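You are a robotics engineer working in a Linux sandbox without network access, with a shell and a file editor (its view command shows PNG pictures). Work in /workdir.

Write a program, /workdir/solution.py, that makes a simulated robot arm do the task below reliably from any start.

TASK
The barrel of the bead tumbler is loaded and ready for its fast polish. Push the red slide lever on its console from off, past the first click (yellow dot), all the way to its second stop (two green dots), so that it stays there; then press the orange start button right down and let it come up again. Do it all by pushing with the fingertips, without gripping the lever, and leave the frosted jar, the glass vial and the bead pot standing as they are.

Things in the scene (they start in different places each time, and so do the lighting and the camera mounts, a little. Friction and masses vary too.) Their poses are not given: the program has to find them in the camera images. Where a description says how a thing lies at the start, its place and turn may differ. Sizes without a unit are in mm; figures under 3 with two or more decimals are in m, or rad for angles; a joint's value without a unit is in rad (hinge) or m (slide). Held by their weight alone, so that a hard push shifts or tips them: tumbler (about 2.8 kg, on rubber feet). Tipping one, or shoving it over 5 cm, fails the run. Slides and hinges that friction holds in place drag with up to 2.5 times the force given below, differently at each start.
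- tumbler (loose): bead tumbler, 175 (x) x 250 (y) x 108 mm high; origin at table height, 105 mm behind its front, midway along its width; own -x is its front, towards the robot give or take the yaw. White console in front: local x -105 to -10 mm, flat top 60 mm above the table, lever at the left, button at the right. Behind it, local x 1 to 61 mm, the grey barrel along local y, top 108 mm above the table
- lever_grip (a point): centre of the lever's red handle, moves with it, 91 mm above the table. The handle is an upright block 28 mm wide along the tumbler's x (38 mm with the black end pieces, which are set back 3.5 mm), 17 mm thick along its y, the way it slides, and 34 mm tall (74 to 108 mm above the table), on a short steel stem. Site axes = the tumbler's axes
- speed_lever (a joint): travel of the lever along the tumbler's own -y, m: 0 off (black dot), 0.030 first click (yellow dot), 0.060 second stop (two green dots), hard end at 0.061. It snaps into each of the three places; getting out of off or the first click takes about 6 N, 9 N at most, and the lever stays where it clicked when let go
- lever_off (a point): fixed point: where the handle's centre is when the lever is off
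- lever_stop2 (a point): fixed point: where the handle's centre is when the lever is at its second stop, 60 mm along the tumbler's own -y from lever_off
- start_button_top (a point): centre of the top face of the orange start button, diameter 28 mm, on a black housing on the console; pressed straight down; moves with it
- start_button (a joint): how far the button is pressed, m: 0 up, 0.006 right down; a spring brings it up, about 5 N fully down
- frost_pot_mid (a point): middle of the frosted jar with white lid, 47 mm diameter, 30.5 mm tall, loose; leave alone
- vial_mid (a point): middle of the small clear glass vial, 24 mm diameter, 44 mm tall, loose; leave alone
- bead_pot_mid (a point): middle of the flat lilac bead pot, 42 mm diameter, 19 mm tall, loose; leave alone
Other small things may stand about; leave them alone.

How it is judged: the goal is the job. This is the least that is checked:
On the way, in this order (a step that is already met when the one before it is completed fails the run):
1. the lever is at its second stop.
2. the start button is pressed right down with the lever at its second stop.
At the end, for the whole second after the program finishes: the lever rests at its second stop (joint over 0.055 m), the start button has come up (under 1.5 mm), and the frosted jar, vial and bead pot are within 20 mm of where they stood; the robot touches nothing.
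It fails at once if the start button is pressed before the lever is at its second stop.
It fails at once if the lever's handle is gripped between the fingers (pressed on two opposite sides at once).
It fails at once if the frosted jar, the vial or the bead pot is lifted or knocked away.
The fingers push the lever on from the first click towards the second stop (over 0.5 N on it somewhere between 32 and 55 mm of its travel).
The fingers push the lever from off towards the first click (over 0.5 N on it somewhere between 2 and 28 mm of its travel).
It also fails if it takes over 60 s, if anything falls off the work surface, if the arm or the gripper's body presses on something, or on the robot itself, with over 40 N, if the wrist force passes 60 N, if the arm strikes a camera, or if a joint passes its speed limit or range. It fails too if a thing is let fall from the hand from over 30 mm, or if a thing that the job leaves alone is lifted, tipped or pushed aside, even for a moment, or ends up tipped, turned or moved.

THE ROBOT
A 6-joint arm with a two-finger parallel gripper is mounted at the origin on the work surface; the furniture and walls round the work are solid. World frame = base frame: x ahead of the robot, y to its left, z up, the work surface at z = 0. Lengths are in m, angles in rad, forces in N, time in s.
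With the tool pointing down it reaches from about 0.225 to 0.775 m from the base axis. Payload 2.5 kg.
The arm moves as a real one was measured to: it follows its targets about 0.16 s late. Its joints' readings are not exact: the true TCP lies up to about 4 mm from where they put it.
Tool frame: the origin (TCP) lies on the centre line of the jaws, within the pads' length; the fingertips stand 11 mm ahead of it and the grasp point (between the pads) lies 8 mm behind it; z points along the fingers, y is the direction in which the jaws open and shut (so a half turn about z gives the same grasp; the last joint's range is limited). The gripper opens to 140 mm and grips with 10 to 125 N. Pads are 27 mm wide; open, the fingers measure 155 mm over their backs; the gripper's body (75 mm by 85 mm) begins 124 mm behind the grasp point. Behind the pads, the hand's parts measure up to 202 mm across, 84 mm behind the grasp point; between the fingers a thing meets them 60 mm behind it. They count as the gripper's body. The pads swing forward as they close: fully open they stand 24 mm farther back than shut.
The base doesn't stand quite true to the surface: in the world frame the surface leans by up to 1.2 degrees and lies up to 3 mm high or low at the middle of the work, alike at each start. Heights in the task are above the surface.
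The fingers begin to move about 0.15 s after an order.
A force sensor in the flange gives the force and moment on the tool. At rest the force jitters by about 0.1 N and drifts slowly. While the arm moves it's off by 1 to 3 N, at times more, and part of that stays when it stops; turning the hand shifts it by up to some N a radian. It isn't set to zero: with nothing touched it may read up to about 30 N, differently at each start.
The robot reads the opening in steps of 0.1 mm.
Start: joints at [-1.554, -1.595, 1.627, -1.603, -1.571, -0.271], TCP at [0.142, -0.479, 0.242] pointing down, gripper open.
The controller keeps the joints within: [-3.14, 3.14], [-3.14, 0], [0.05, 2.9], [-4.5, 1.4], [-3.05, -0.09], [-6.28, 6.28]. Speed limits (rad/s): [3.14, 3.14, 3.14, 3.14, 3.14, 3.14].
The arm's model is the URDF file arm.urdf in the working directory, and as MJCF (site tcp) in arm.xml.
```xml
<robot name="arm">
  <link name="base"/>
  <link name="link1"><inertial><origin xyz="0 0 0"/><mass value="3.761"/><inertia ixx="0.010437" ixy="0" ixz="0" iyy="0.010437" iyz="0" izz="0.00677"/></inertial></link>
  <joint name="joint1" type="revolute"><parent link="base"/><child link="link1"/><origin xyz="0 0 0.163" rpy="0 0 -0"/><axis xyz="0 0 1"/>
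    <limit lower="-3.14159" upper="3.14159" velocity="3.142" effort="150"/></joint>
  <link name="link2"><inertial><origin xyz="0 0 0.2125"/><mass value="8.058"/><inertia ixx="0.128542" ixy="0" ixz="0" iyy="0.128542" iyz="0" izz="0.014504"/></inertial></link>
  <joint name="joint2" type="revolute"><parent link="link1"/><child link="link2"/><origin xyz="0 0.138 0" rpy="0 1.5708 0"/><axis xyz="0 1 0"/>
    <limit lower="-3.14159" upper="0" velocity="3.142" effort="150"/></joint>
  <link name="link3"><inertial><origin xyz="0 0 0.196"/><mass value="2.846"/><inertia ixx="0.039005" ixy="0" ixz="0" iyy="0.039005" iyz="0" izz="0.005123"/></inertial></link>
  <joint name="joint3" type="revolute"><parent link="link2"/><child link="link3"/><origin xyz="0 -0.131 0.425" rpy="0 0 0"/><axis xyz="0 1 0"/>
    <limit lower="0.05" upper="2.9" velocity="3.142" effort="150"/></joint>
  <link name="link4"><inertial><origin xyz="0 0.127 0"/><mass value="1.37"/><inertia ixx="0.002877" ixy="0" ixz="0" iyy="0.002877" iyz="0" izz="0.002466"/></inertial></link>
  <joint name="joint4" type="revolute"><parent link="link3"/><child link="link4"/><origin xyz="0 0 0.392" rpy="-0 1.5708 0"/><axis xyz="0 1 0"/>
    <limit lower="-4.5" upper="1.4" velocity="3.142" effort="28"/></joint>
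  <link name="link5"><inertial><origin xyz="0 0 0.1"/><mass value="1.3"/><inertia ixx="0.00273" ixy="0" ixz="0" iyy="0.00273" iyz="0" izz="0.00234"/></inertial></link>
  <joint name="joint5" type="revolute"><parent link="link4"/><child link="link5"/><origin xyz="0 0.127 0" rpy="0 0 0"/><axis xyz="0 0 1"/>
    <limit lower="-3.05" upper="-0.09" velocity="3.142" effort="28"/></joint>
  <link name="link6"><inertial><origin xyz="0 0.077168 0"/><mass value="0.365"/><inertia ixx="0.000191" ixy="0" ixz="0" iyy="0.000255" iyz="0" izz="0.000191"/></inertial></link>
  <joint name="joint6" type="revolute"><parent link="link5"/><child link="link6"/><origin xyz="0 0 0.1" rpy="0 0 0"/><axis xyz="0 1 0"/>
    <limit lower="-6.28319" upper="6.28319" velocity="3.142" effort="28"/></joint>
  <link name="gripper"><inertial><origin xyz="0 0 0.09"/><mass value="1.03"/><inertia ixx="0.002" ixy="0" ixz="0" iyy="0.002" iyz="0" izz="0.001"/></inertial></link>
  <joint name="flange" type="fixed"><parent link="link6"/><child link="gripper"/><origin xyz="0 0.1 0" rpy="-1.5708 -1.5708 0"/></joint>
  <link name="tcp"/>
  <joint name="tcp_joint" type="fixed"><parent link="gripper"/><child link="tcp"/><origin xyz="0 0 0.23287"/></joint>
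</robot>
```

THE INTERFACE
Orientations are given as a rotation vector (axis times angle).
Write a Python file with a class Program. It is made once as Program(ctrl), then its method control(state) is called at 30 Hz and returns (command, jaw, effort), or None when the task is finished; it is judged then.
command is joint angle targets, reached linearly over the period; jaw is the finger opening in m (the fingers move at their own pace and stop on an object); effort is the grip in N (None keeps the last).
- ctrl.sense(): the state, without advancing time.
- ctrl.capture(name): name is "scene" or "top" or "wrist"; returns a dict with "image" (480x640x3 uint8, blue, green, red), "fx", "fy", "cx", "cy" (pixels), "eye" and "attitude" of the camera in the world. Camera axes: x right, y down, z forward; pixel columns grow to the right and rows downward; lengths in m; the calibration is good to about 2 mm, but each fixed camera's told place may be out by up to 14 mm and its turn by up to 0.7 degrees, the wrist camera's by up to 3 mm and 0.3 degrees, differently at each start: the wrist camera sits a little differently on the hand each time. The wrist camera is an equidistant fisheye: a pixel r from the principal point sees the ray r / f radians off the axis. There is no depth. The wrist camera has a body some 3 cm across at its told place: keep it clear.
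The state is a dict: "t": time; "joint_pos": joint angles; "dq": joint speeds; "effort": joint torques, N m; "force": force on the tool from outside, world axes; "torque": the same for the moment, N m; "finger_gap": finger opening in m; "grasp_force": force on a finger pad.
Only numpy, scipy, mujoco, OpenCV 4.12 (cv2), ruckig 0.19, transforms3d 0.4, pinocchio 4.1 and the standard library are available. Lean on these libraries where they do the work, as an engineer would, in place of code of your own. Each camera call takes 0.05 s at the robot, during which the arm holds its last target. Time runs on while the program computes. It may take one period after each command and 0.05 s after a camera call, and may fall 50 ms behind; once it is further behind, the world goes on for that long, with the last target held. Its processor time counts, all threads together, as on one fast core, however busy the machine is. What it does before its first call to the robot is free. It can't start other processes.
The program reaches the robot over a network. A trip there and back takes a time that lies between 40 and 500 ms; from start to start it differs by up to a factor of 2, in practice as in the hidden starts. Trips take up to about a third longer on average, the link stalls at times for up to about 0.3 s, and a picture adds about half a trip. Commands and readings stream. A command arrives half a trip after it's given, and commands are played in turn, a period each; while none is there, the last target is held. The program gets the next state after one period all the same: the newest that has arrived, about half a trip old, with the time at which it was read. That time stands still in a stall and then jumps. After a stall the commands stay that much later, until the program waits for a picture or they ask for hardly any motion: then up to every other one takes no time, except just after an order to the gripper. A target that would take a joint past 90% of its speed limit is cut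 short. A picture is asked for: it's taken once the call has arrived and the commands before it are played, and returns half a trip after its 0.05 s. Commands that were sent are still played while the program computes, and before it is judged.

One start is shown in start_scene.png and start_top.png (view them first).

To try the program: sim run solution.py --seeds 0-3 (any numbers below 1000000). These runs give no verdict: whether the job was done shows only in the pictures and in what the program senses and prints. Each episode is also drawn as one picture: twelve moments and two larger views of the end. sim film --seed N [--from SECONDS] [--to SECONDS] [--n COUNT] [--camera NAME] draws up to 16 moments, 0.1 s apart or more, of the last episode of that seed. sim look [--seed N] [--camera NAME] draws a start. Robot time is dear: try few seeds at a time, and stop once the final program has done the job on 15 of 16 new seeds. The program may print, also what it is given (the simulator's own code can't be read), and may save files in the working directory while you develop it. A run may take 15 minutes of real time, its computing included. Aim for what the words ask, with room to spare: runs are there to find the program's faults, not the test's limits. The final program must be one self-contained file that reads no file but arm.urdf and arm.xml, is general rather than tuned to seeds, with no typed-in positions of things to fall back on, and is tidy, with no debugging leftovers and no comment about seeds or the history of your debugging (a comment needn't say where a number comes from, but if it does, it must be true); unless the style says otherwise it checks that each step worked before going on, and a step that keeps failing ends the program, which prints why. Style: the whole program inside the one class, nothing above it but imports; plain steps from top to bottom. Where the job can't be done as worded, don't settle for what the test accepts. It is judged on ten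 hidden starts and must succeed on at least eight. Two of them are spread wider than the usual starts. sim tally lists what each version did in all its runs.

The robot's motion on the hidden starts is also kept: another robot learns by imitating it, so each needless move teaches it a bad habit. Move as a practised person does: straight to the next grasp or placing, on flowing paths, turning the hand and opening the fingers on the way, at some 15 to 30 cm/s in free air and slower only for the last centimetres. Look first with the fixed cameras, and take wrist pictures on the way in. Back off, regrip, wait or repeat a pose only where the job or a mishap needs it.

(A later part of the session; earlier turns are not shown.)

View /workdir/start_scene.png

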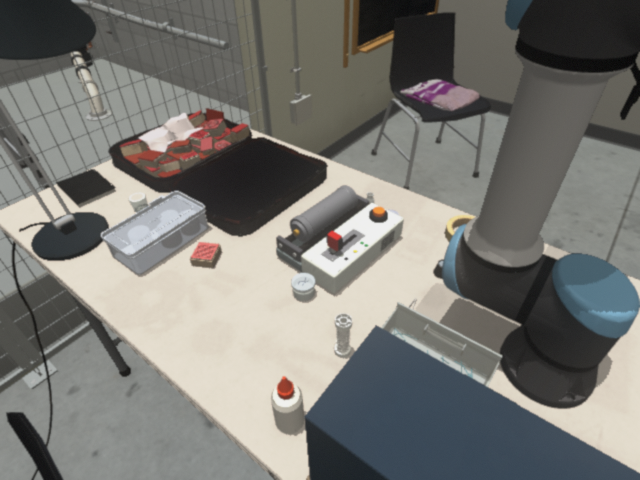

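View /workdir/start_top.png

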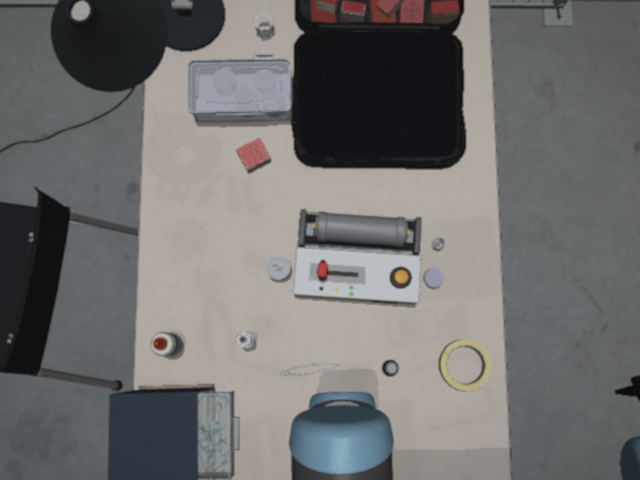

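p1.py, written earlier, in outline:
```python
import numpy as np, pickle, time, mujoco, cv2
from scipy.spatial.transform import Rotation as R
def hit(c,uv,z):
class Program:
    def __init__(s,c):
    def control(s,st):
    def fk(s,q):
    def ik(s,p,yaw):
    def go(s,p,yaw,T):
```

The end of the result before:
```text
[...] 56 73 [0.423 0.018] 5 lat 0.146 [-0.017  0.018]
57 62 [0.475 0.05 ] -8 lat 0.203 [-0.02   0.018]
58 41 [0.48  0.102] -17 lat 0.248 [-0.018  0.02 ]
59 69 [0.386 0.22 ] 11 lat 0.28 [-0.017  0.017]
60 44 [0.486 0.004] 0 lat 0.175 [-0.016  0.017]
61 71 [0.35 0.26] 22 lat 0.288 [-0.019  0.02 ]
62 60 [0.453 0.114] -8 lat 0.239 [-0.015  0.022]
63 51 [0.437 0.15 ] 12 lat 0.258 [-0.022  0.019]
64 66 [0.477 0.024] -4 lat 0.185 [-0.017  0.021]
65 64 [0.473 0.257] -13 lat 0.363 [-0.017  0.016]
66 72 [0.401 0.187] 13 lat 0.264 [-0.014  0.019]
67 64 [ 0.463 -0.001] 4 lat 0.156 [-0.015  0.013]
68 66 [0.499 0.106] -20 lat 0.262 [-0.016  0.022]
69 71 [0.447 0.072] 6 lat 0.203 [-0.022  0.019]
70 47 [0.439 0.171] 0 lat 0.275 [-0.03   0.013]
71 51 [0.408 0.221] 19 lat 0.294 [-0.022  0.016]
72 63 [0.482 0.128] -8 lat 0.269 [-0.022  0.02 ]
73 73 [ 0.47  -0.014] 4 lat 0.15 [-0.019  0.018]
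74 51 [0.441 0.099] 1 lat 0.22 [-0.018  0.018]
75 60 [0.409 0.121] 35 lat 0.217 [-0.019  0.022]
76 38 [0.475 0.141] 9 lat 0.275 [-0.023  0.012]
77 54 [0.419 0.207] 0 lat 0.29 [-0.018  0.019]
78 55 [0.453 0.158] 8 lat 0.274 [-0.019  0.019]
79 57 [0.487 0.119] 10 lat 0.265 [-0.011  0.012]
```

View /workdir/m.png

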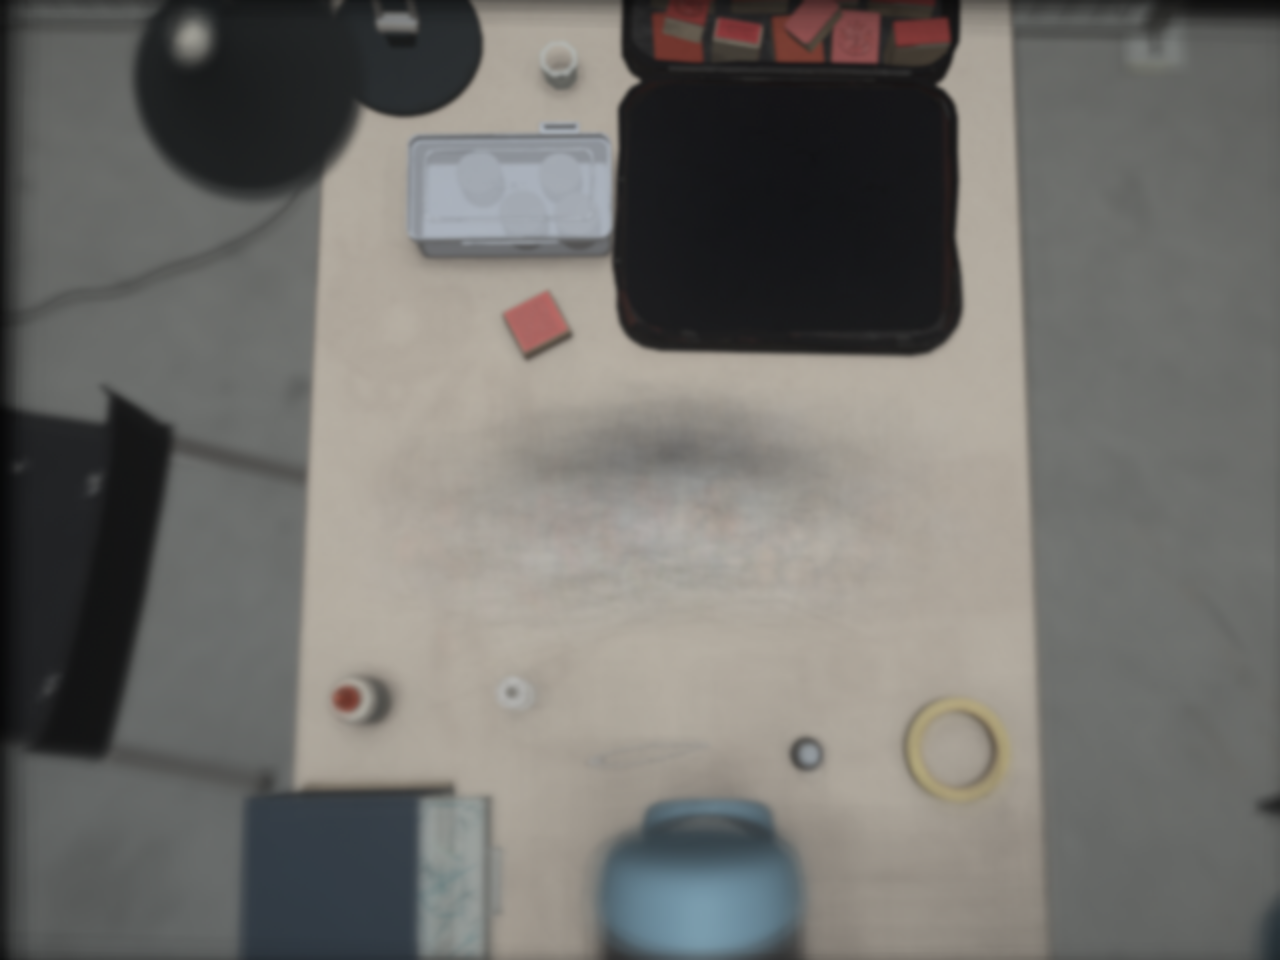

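```bash
cd /workdir; cat > p2.py <<'E'
import numpy as np, pickle
class Program:
    def __init__(s,c):
        s.c=c; s.g=s.run(); s.f=open('d/p2.txt','w')
    def control(s,st):
        s.st=st; r=next(s.g,None)
        print(st['t'],s.q[0],*st['joint_pos'][:2],*st['effort'][:2],file=s.f,flush=True); return r
    def go(s,q,T):
        q0=s.q.copy();n=int(T*30)
        for i in range(1,n+1):
            u=i/n;u=u*u*(3-2*u);s.q=q0+u*(np.array(q)-q0);yield s.q.copy(),0.,40
    def run(s):
        s.q=s.st['joint_pos'].copy();a=-.675;P=[]
        for j2,j3 in [(-1.78,1.6),(-1.45,1.4),(-1.0,1.0),(-2.2,1.8)]:
            yield from s.go([a,j2,j3,-np.pi/2-j2-j3,-1.571,-.27],2)
            E=[]
            for i in range(330):
                s.q[0]+=.012/30;yield s.q.copy(),0.,40
                E.append(s.st['effort'][0])
                if i>40 and np.mean(E[-2:])-np.median(E[25:])>.7: break
            print(j2,i,s.st['joint_pos'][0]);a=min(s.st['joint_pos'][0]-.03,-.64)
            q=s.q.copy();q[0]=a;s.q[0]-=.005
            yield from s.go(q,.6)
            P.append((s.q.copy(),s.c.capture('scene'),s.c.capture('top'),s.c.capture('wrist')));pickle.dump(P,open('d/p2.pkl','wb'))
E
sim run p2.py --seeds 0; python3 -c "
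import numpy as np,cv2
A=np.loadtxt('d/p2.txt');im=np.full((700,1600,3),255,np.uint8)
for c,k,o,col in [(4,25,0,(0,0,255)),(2,3000,.63,(255,0,0)),(1,3000,.63,(0,160,0))]:
  cv2.polylines(im,[np.int32(np.c_[A[:,0]/A[-1,0]*1590,np.clip(350-k*(A[:,c]+o),0,699)])],False,col)
cv2.imwrite('m.png',im);np.set_printoptions(precision=4,suppress=True);print(A[-30:])"
```

View /workdir/m.png

```text
seed 0: stopped at 23.38 s: the arm or the gripper's body pressed on something with over 40 N (arm upper on parts_drawers_c42) (23.38 s)
  peaks (forces smoothed over 0.04 s; joint_speed as a share of its limit): {'wrist_N': 0.87, 'joint_speed': 0.21}
  printed:
    -1.78 57 -0.656436
    -1.45 157 -0.628044
    -1.0 198 -0.585048
seed 0 drawn, picture: /workdir/pics/film_5_0.png
1 run
[[ 22.15    -0.5868  -0.5942  -1.      -0.5054 -47.8555]
 [ 22.15    -0.5864  -0.5942  -1.      -0.5054 -47.8555]
 [ 22.3583  -0.586   -0.5917  -1.      -0.4889 -47.8668]
 [ 22.4083  -0.5856  -0.5911  -1.      -0.8121 -47.8215]
 [ 22.4417  -0.5852  -0.5908  -1.      -0.8469 -47.818 ]
 [ 22.4833  -0.5848  -0.5905  -1.      -0.7172 -47.84  ]
 [ 22.5167  -0.5844  -0.5903  -1.      -0.3865 -47.8786]
 [ 22.525   -0.584   -0.5903  -1.      -0.333  -47.8835]
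 [ 22.5333  -0.5836  -0.5902  -1.      -0.3381 -47.8647]
 [ 22.5667  -0.5832  -0.59    -1.      -0.2863 -47.8883]
 [ 22.6333  -0.5828  -0.5894  -1.      -0.3576 -47.9012]
 [ 22.65    -0.5824  -0.5892  -1.      -0.3924 -47.8848]
 [ 22.6833  -0.582   -0.5889  -1.      -0.4284 -47.8785]
 [ 22.7417  -0.5816  -0.5883  -1.      -0.4548 -47.8915]
 [ 22.775   -0.5812  -0.5879  -1.      -0.4628 -47.8835]
 [ 22.8083  -0.5808  -0.5875  -1.      -0.4216 -47.8913]
 [ 22.825   -0.5804  -0.5873  -1.      -0.3985 -47.8805]
 [ 22.8583  -0.58    -0.5869  -1.      -0.3615 -47.8749]
 [ 22.8833  -0.5796  -0.5865  -1.      -0.2642 -47.8819]
 [ 22.9167  -0.5792  -0.5862  -1.      -0.1553 -47.9028]
 [ 22.9667  -0.5788  -0.5856  -1.       0.0981 -47.9084]
 [ 22.9833  -0.5784  -0.5854  -1.       0.1942 -47.9239]
 [ 23.0167  -0.5839  -0.585   -1.       0.4423 -47.9436]
 [ 23.075   -0.5854  -0.5844  -0.9999   0.8954 -47.9849]
 [ 23.1083  -0.5876  -0.5841  -1.       1.2139 -48.0007]
 [ 23.1417  -0.5906  -0.5837  -1.       1.589  -48.0403]
 [ 23.1667  -0.5941  -0.5835  -1.       1.9035 -48.0485]
 [ 23.2     -0.5981  -0.5832  -1.       2.3151 -48.0862]
 [ 23.2333  -0.6025  -0.5828  -0.9999   2.7476 -48.1439]
 [ 23.2667  -0.607   -0.5825  -1.       3.2147 -48.1616]]
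```

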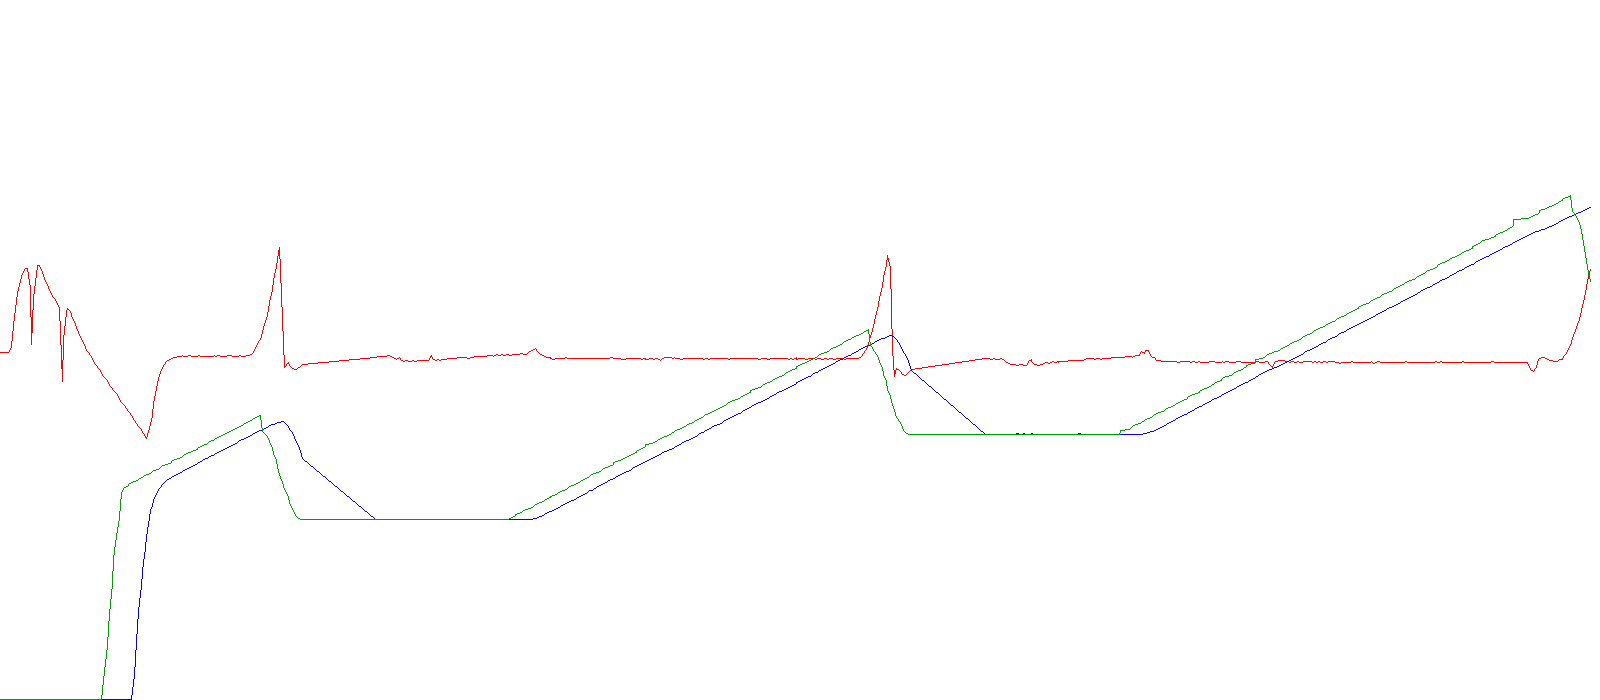

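```bash
cd /workdir; cat > b2.py <<'E'
import cv2,numpy as np,pickle,glob
from p1 import hit
from scipy.optimize import least_squares
np.set_printoptions(precision=4,suppress=True)
P=pickle.load(open('d/p2.pkl','rb'))
rows=[]
for q,s,t,w in P:
    rows.append(np.hstack([cv2.resize(s['image'][240:420,370:570],None,fx=4,fy=4,interpolation=2),cv2.resize(t['image'][300:480,170:370],None,fx=4,fy=4,interpolation=2)]))
cv2.imwrite('m.png',np.vstack(rows))
s=P[0][1]
for b in [(506,926),(1042,1185)]: print(hit(s,(np.array(b)-[0,750])/5+[290,270],.215))
C=[(-.658,-1.78),(-.630,-1.45),(-.587,-1.0)]
def dist(c,j1,j2):
    a=np.array([-np.sin(j1),np.cos(j1),0]);f=np.array([np.cos(j1),np.sin(j1),0]);u=f*np.cos(j2)+[0,0,-np.sin(j2)]
    v=c-(.138*a+[0,0,.163]);return np.linalg.norm(v-u*max(0,v@u))
for z in (.2,.215,.23):
  for Rr in (.05,.054,.058,.062,.066,.07,.075):
    r=least_squares(lambda x:[dist(np.r_[x,z],*c)-Rr for c in C],[.06,.18]);print(z,Rr,r.x,np.hypot(*r.x),r.fun*1000)
E
python3 b2.py
```

View /workdir/m.png

```text
[0.2031 0.1858 0.215 ]
[0.0576 0.1819 0.215 ]
0.2 0.05 [0.1142 0.1489] 0.1877053223820294 [ 0.1972 -0.3504  0.16  ]
0.2 0.054 [0.1165 0.1523] 0.1917477298521589 [ 0.1704 -0.3036  0.1382]
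0.2 0.058 [0.1188 0.1556] 0.19578367890555687 [ 0.1474 -0.2632  0.1195]
0.2 0.062 [0.1211 0.159 ] 0.19981445554542773 [ 0.1275 -0.2279  0.1033]
0.2 0.066 [0.1233 0.1623] 0.2038410189344362 [ 0.11   -0.197   0.0891]
0.2 0.07 [0.1256 0.1656] 0.2078641217688535 [ 0.0946 -0.1695  0.0766]
0.2 0.075 [0.1284 0.1698] 0.21288901077115704 [ 0.0776 -0.1393  0.0629]
0.215 0.05 [0.1162 0.1464] 0.18696104549903808 [ 0.6826 -1.1773  0.5539]
0.215 0.054 [0.1186 0.1498] 0.19107352530577323 [ 0.6108 -1.0608  0.4954]
0.215 0.058 [0.1209 0.1532] 0.19516978684009523 [ 0.5497 -0.96    0.4457]
0.215 0.062 [0.1232 0.1566] 0.1992529572967855 [ 0.4972 -0.8721  0.403 ]
0.215 0.066 [0.1255 0.16  ] 0.20332542080816796 [ 0.4514 -0.7946  0.3657]
0.215 0.07 [0.1278 0.1634] 0.2073890292640779 [ 0.4111 -0.7259  0.333 ]
0.215 0.075 [0.1306 0.1675] 0.21245827258106603 [ 0.3672 -0.6503  0.2972]
0.23 0.05 [0.1179 0.1436] 0.1858184106892411 [ 1.4674 -2.4213  1.191 ]
0.23 0.054 [0.1203 0.1471] 0.1900290113948126 [ 1.3199 -2.208   1.0713]
0.23 0.058 [0.1226 0.1506] 0.19421047183489998 [ 1.1961 -2.0226  0.9707]
0.23 0.062 [0.125 0.154] 0.19836814320882354 [ 1.0905 -1.8602  0.8849]
0.23 0.066 [0.1273 0.1575] 0.2025061958390255 [ 0.9993 -1.7168  0.8107]
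0.23 0.07 [0.1297 0.1609] 0.20662791251237705 [ 0.9197 -1.5893  0.7459]
0.23 0.075 [0.1326 0.1651] 0.21176100875836934 [ 0.8333 -1.4486  0.6756]
```

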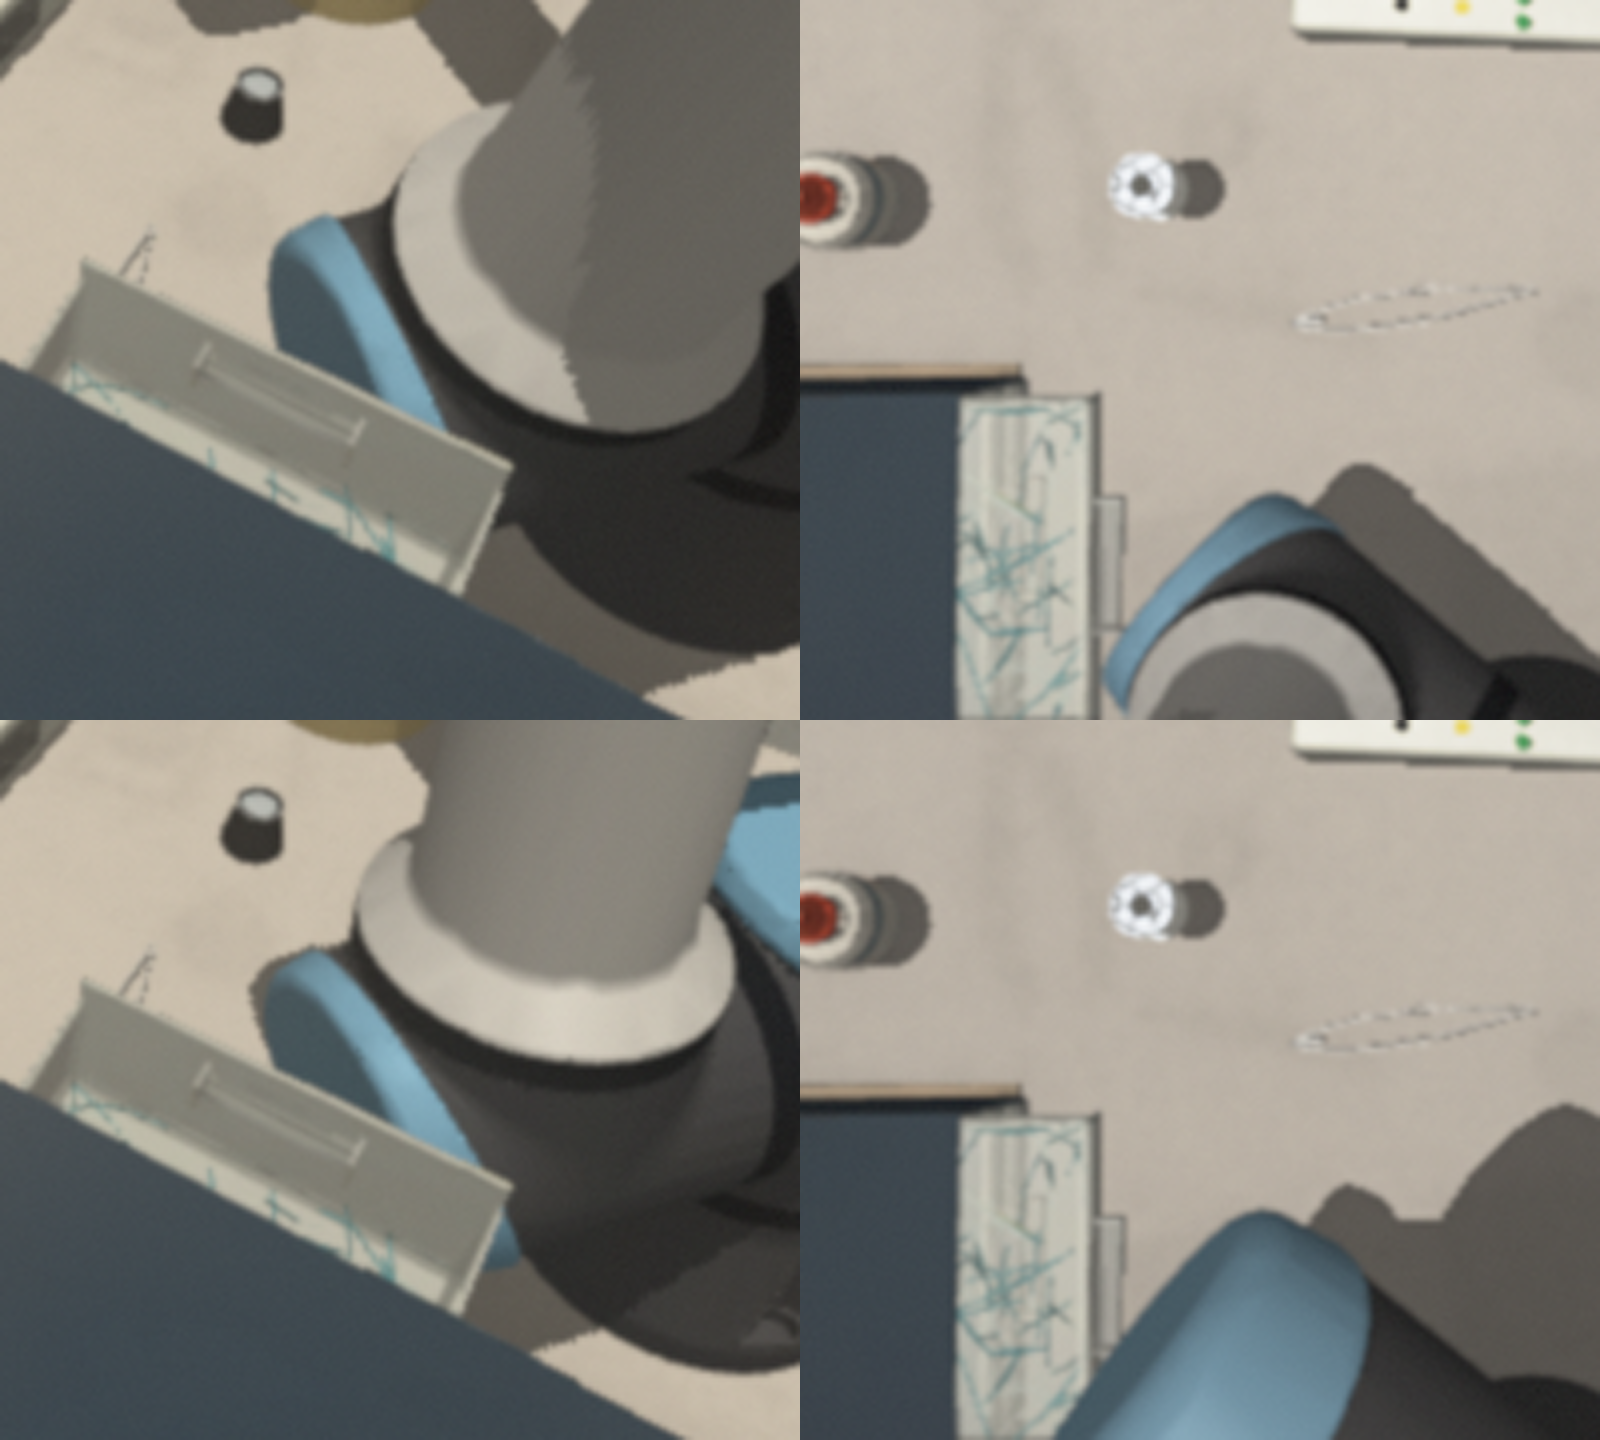

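```bash
cd /workdir; cat > p3.py <<'E'
import numpy as np, pickle
class Program:
    def __init__(s,c):
        s.c=c; s.g=s.run(); s.f=open('d/p3.txt','w')
    def control(s,st):
        s.st=st; r=next(s.g,None)
        print(st['t'],s.q[0],*st['joint_pos'][:2],*st['effort'][:2],file=s.f,flush=True); return r
    def go(s,q,T):
        q0=s.q.copy();n=int(T*30)
        for i in range(1,n+1):
            u=i/n;u=u*u*(3-2*u);s.q=q0+u*(np.array(q)-q0);yield s.q.copy(),0.,40
    def run(s):
        s.q=s.st['joint_pos'].copy();a=-.595;P=[]
        yield from s.go([-.75,-.9,.6,-2.5,-1.571,-.27],2)
        for j2,j3 in [(-.65,.5),(-.35,.1),(-.15,.06)]:
            yield from s.go([a,j2,j3,-3.14,-1.571,-.27],1.5)
            E=[]
            for i in range(480):
                s.q[0]+=.009/30;yield s.q.copy(),0.,40
                E.append(s.st['effort'][0])
                if i>40 and np.mean(E[-2:])-np.median(E[25:])>.6: break
            print(j2,i,s.st['joint_pos'][0]);a=s.st['joint_pos'][0]-.012
            q=s.q.copy();q[0]=a;s.q[0]-=.003
            yield from s.go(q,1)
            P.append((s.q.copy(),s.c.capture('scene'),s.c.capture('top')));pickle.dump(P,open('d/p3.pkl','wb'))
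E
sim run p3.py --seeds 1; python3 -c "
import numpy as np,cv2,pickle
A=np.loadtxt('d/p3.txt');im=np.full((700,1600,3),255,np.uint8)
for c,k,o,col in [(4,25,0,(0,0,255)),(2,2000,.53,(255,0,0)),(1,2000,.53,(0,160,0))]:
  cv2.polylines(im,[np.int32(np.c_[A[:,0]/A[-1,0]*1590,np.clip(350-k*(A[:,c]+o),0,699)])],False,col)
q,s,t=pickle.load(open('d/p3.pkl','rb'))[-1]
cv2.imwrite('m.png',np.vstack([im,np.hstack([cv2.resize(s['image'][240:420,370:570],None,fx=4,fy=4,interpolation=2),cv2.resize(t['image'][300:480,170:370],None,fx=4,fy=4,interpolation=2)])]))"
```

View /workdir/m.png

```text
seed 1: ran (42.98 s)
  peaks (forces smoothed over 0.04 s; joint_speed as a share of its limit): {'wrist_N': 1.18, 'joint_speed': 0.24}
  printed:
    -0.65 163 -0.548472
    -0.35 479 -0.419976
    -0.15 277 -0.351684
seed 1 drawn, picture: /workdir/pics/film_6_1.png
1 run
```

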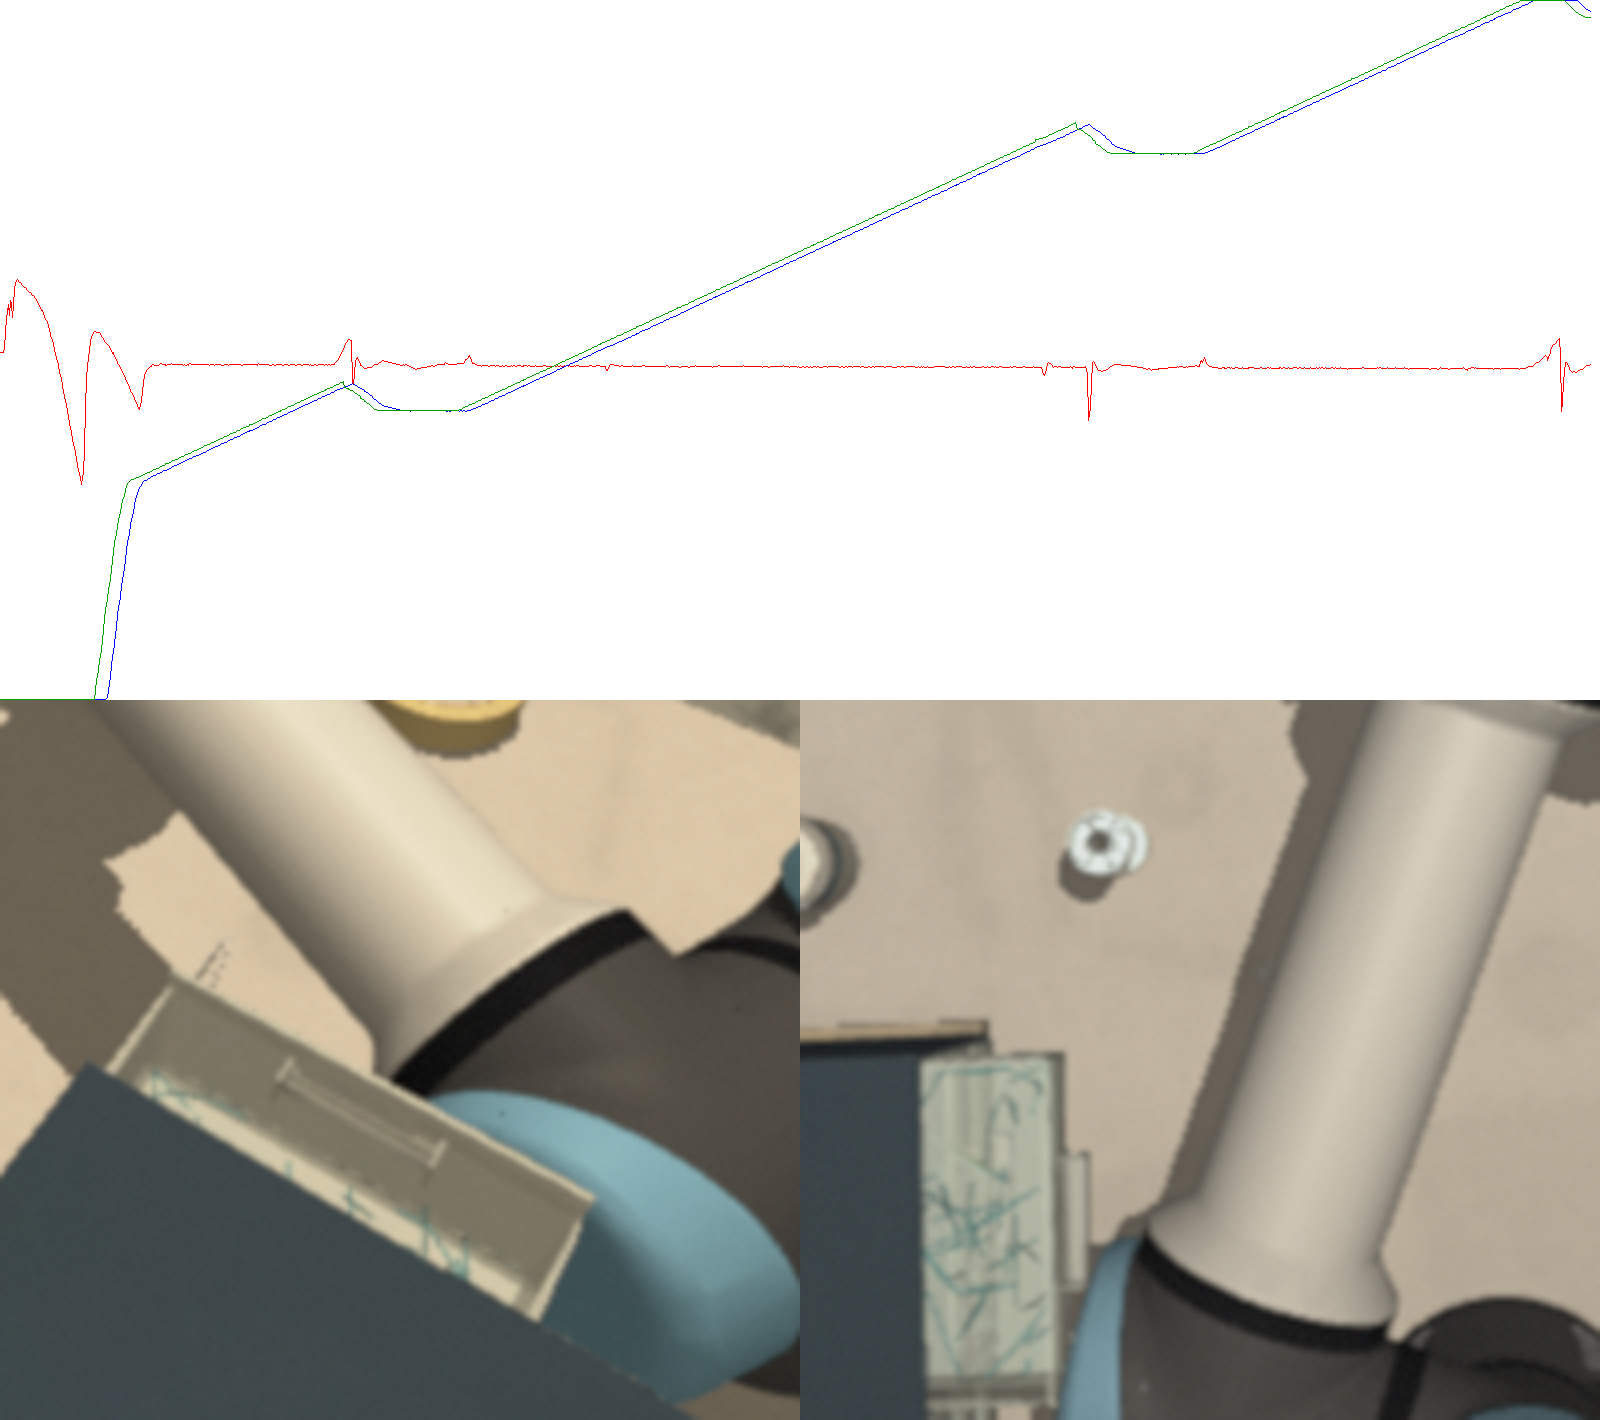

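View /workdir/pics/film_6_1.png

```bash
cd /workdir; python3 -c "
import numpy as np
np.set_printoptions(precision=4,suppress=True,linewidth=150)
for f,js in (('p2',[(-.658,-1.78),(-.63,-1.45),(-.587,-1)]),('p3',[(-.55,-.65),(-.354,-.15)])):
  A=np.loadtxt('d/%s.txt'%f)
  for j,k in js:
    B=A[(abs(A[:,2]-j)<.007)&(abs(A[:,3]-k)<.01)&(A[:,2]>j-.004)];print(k);print(B[::2,2]);print(B[::2,4])
"
```

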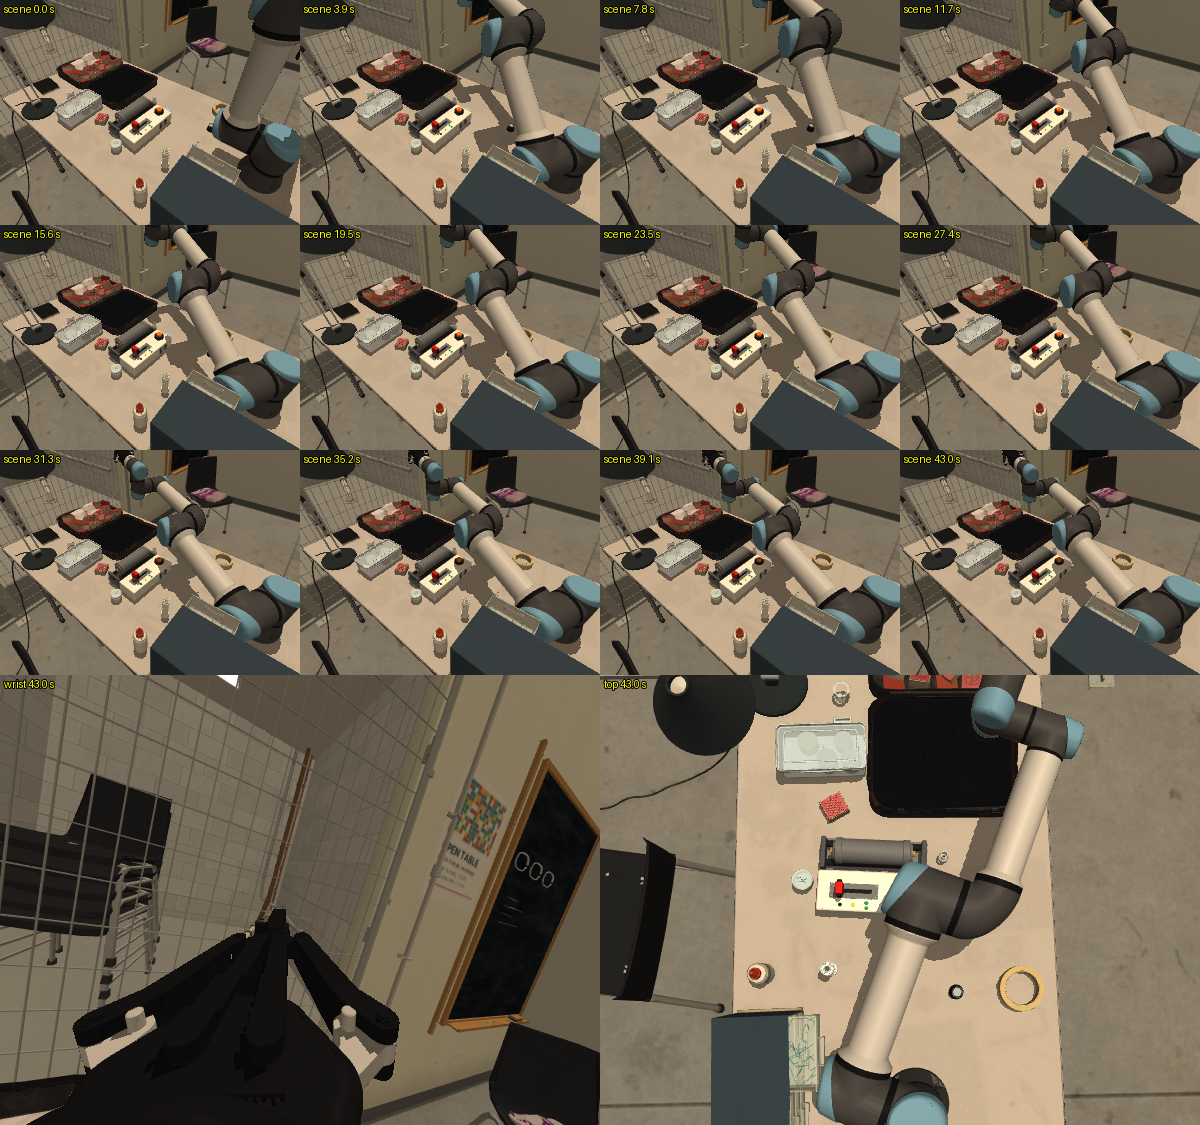

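```text
-1.78
[-0.6614 -0.6608 -0.6599 -0.6591 -0.6586 -0.6576 -0.6568 -0.6561 -0.6553 -0.6547 -0.6542 -0.6539 -0.6556 -0.6576 -0.6607]
[-0.2563 -0.2414 -0.2495 -0.237  -0.1781  0.0457  0.435   1.0108  1.8896  2.7646  3.6352  1.2726 -0.4841 -0.7448 -0.7793]
-1.45
[-0.634  -0.6332 -0.6326 -0.6317 -0.6309 -0.63   -0.6292 -0.6284 -0.6278 -0.6269 -0.6263 -0.6258 -0.6252 -0.6259 -0.6284 -0.6312 -0.6339]
[-0.3531 -0.3429 -0.3659 -0.3558 -0.3559 -0.3197 -0.149   0.2774  0.7849  1.6348  2.5431  3.3889  3.266  -1.0443 -0.8577 -1.0192 -0.9056]
-1
[-0.5908 -0.5903 -0.5902 -0.5894 -0.5889 -0.5879 -0.5873 -0.5865 -0.5856 -0.585  -0.5841 -0.5835 -0.5828]
[-0.8469 -0.3865 -0.3381 -0.3576 -0.4284 -0.4628 -0.3985 -0.2642  0.0981  0.4423  1.2139  1.9035  2.7476]
-0.65
[-0.5538 -0.5532 -0.5527 -0.552  -0.5515 -0.5508 -0.5502 -0.5497 -0.5491 -0.5485 -0.548  -0.5475 -0.5469 -0.5475 -0.5483 -0.5491 -0.5497 -0.5506
 -0.5515 -0.5527 -0.5535]
[-0.5761 -0.6022 -0.5947 -0.5782 -0.5939 -0.5632 -0.4638 -0.2953 -0.095   0.1259  0.291   0.4353 -1.3546 -0.985  -0.3155 -0.5512 -0.6628 -0.7356
 -0.7165 -0.698  -0.6511]
-0.15
[-0.3579 -0.3573 -0.3567 -0.3561 -0.3555 -0.3549 -0.3543 -0.3538 -0.3538 -0.3526 -0.3521 -0.3517 -0.3511 -0.3507 -0.35   -0.3498 -0.3504 -0.3515
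 -0.3524 -0.3532 -0.354  -0.355  -0.3563 -0.3571]
[-0.744  -0.7275 -0.6779 -0.6485 -0.6005 -0.5496 -0.4919 -0.4331 -0.4331 -0.2369 -0.4045 -0.0165  0.204   0.272   0.4555 -2.4736 -1.2718 -0.4903
 -0.7484 -0.871  -0.8784 -0.9022 -0.8339 -0.777 ]
```

```bash
cd /workdir; cat > f.py <<'E'
import numpy as np
from scipy.optimize import least_squares
np.set_printoptions(precision=4,suppress=True,linewidth=170)
C=np.array([(-.6590,-1.78),(-.6301,-1.45),(-.5872,-1.0),(-.5509,-.65),(-.358,-.15)])
Fr=np.array([(a,-.35) for a in np.linspace(-.56,-.416,12)]+[(a,-.15) for a in np.linspace(-.43,-.365,6)])
t=np.linspace(0,.2,201)
def dist(x,J):
    A,R,r0,w0,x0,Y,z0,z1,hx,hy,hz0,hz1=x
    j1,j2=J[:,0],J[:,1];o=0*j1
    a=np.c_[-np.sin(j1),np.cos(j1),o];f=np.c_[np.cos(j1),np.sin(j1),o];u=f*np.cos(j2)[:,None]+np.c_[o,o,-np.sin(j2)];w=np.cross(a,u)
    P=(A*a+[0,0,.163]+w0*w)[:,None]+u[:,None]*(r0+t)[None,:,None]
    d=[np.linalg.norm(P-np.clip(P,lo,hi),axis=2).min(1) for lo,hi in (([x0,Y,z0],[.21,.3,z1]),([x0+hx,Y-hy,hz0],[x0+hx+.055,.3,hz1]))]
    return np.minimum(*d)-R,np.argmin(d,0)
x0=np.array([.138,.06,0,0,.06,.186,.175,.215,.045,.01,.185,.198]);sd=np.array([.01,.01,.03,.003,.01,.008,.01,.008,.005,.005,.008,.008])
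rng=np.random.default_rng(0);S=[]
for k in range(60):
    r=least_squares(lambda x:np.r_[dist(x,C)[0]/5e-5,np.minimum(0,dist(x,Fr)[0])/5e-5,(x-x0)/sd],x0+sd*rng.normal(size=12),x_scale=sd,max_nfev=80);S.append((r.cost,r.x))
S.sort(key=lambda s:s[0])
for c,x in S[:24:2]: print(round(c,1),x,dist(x,C)[1])
x=S[0][1];J1=np.arange(-.7,.31,.05);np.set_printoptions(precision=1);print(J1*100)
for j2 in [-3,-2.6,-2.3,-2,-1.8,-1.5,-1.2,-.9,-.6,-.45,-.35,-.25,-.15,0]: print(j2,dist(x,np.c_[J1,J1*0+j2])[0]*1000)
E
python3 f.py
```

```text
24.3 [ 0.1309  0.0624 -0.0239 -0.0136  0.0628  0.1856  0.1601  0.215   0.0315  0.0163  0.185   0.1669] [1 1 1 0 1]
31.6 [ 0.1202  0.066  -0.0015 -0.0137  0.0397  0.18    0.178   0.2184  0.0439  0.0131  0.1634  0.1709] [1 1 1 1 1]
32.7 [ 0.1189  0.0694 -0.     -0.0131  0.0436  0.1818  0.175   0.2174  0.0407  0.0132  0.185   0.1683] [1 1 1 1 1]
33.1 [ 0.1098  0.0756 -0.0003 -0.0122  0.0418  0.1791  0.175   0.215   0.0405  0.0127  0.1836  0.1675] [1 1 1 1 1]
33.2 [ 0.1097  0.077  -0.0003 -0.0123  0.0422  0.1803  0.175   0.215   0.0405  0.0127  0.1812  0.1675] [1 1 1 1 1]
34.8 [ 0.1085  0.0673 -0.0085 -0.0124  0.0411  0.1719  0.175   0.215   0.0403  0.0155  0.185   0.1687] [1 1 1 1 1]
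35.7 [ 0.0985  0.0805 -0.0006 -0.0094  0.0386  0.1717  0.1873  0.2153  0.0397  0.0111  0.1821  0.1622] [0 1 1 1 1]
37.7 [ 0.1124  0.0522 -0.0084 -0.0124  0.0375  0.1645  0.175   0.215   0.0394  0.0184  0.1774  0.1693] [1 1 1 1 1]
39.9 [ 0.0967  0.0686 -0.0182 -0.0112  0.037   0.1653  0.175   0.215   0.0393  0.0181  0.185   0.1679] [1 1 1 1 1]
41.2 [ 0.1158  0.0746 -0.0012 -0.0135  0.0837  0.1714  0.1636  0.1706  0.045   0.01    0.185   0.198 ] [0 0 0 0 0]
41.5 [ 0.1035  0.0615 -0.0162 -0.012   0.027   0.1642  0.1672  0.215   0.0492  0.0173  0.1788  0.169 ] [1 1 1 1 1]
42.5 [ 0.1041  0.0512 -0.0341 -0.0116  0.0338  0.1597  0.1757  0.215   0.0385  0.0218  0.1853  0.1689] [1 1 1 1 1]
[-70. -65. -60. -55. -50. -45. -40. -35. -30. -25. -20. -15. -10.  -5.   0.   5.  10.  15.  20.  25.  30.]
-3 [-10.8  -7.4  -4.4  -1.9   0.1   1.7   2.7   2.2   2.6   3.4   2.8   2.5   3.2   4.9   7.5  10.9  14.9  19.6  24.6  30.1  35.9]
-2.6 [-10.8  -7.4  -4.5  -2.1  -0.2   1.3   2.3   3.3   4.1   4.9   5.5   6.4   8.3  10.9  14.3  18.4  22.9  27.9  33.3  39.   44.9]
-2.3 [-10.5  -7.4  -4.5  -2.1  -0.2   1.3   2.2   3.2   4.5   6.1   8.   10.1  12.8  16.2  20.3  24.8  29.8  35.2  40.8  46.7  52.8]
-2 [-2.8 -3.4 -3.1 -2.  -0.2  1.3  2.2  3.2  4.9  7.2 10.1 13.5 17.4 21.6 26.3 31.4 36.8 42.5 48.4 54.5 60.7]
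-1.8 [ 0.8 -0.2 -0.2  0.2  0.3  1.3  2.2  3.2  5.1  7.8 11.2 15.1 19.6 24.5 29.8 35.3 41.1 47.  53.1 59.3 65.6]
-1.5 [ 1.5  0.2 -0.1  0.6  2.3  2.1  2.2  2.9  4.4  6.8 10.  13.8 18.3 23.2 28.6 34.2 40.1 46.2 52.4 58.8 65.2]
-1.2 [ 1.1  0.1 -0.1  0.6  2.1  1.7  2.2  2.7  2.7  2.8  3.6  5.2  7.6 10.5 14.1 18.1 22.5 27.3 32.4 37.7 43.2]
-0.9 [-0.4 -0.5 -0.2  0.6  0.8  1.4  2.2  2.7  2.7  2.2  1.2  0.2 -0.2 -0.2  0.3  1.4  2.9  5.   7.6 10.7 14.2]
-0.6 [ -1.9  -1.1  -0.2  -0.    0.1   1.3   2.2   2.7   2.7   2.2   1.2  -0.3  -2.3  -4.7  -7.3  -9.7 -12.  -14.1 -15.7 -16.8 -17.2]
-0.45 [ -2.2  -1.3  -0.2  -0.    0.1   1.3   2.2   2.5   2.5   2.2   1.2  -0.3  -2.3  -4.7  -7.6 -11.5 -15.6 -19.6 -23.4 -26.8 -29.9]
-0.35 [ -2.1  -1.3  -0.1   0.1   0.2   1.3   1.8   1.5   1.    0.2  -0.7  -1.8  -3.   -4.7  -7.6 -13.  -18.8 -24.6 -29.9 -34.7 -38.9]
-0.25 [ -2.   -1.2   0.    0.2   0.2   1.3   1.2   0.6  -0.4  -1.7  -3.3  -5.2  -7.2  -9.4 -11.6 -15.6 -23.4 -30.8 -37.8 -44.3 -50.2]
-0.15 [ -1.6  -1.    0.2   0.4   0.3   1.3   0.8  -0.2  -1.6  -3.3  -5.5  -8.  -10.8 -13.9 -17.2 -20.5 -24.1 -31.9 -39.2 -46.1 -52.6]
0 [ -0.8  -0.5   0.5   1.    0.6   1.    0.2  -1.1  -2.8  -5.   -7.7 -10.8 -14.4 -18.4 -22.8 -30.1 -37.7 -45.2 -51.  -52.7 -53.8]
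```

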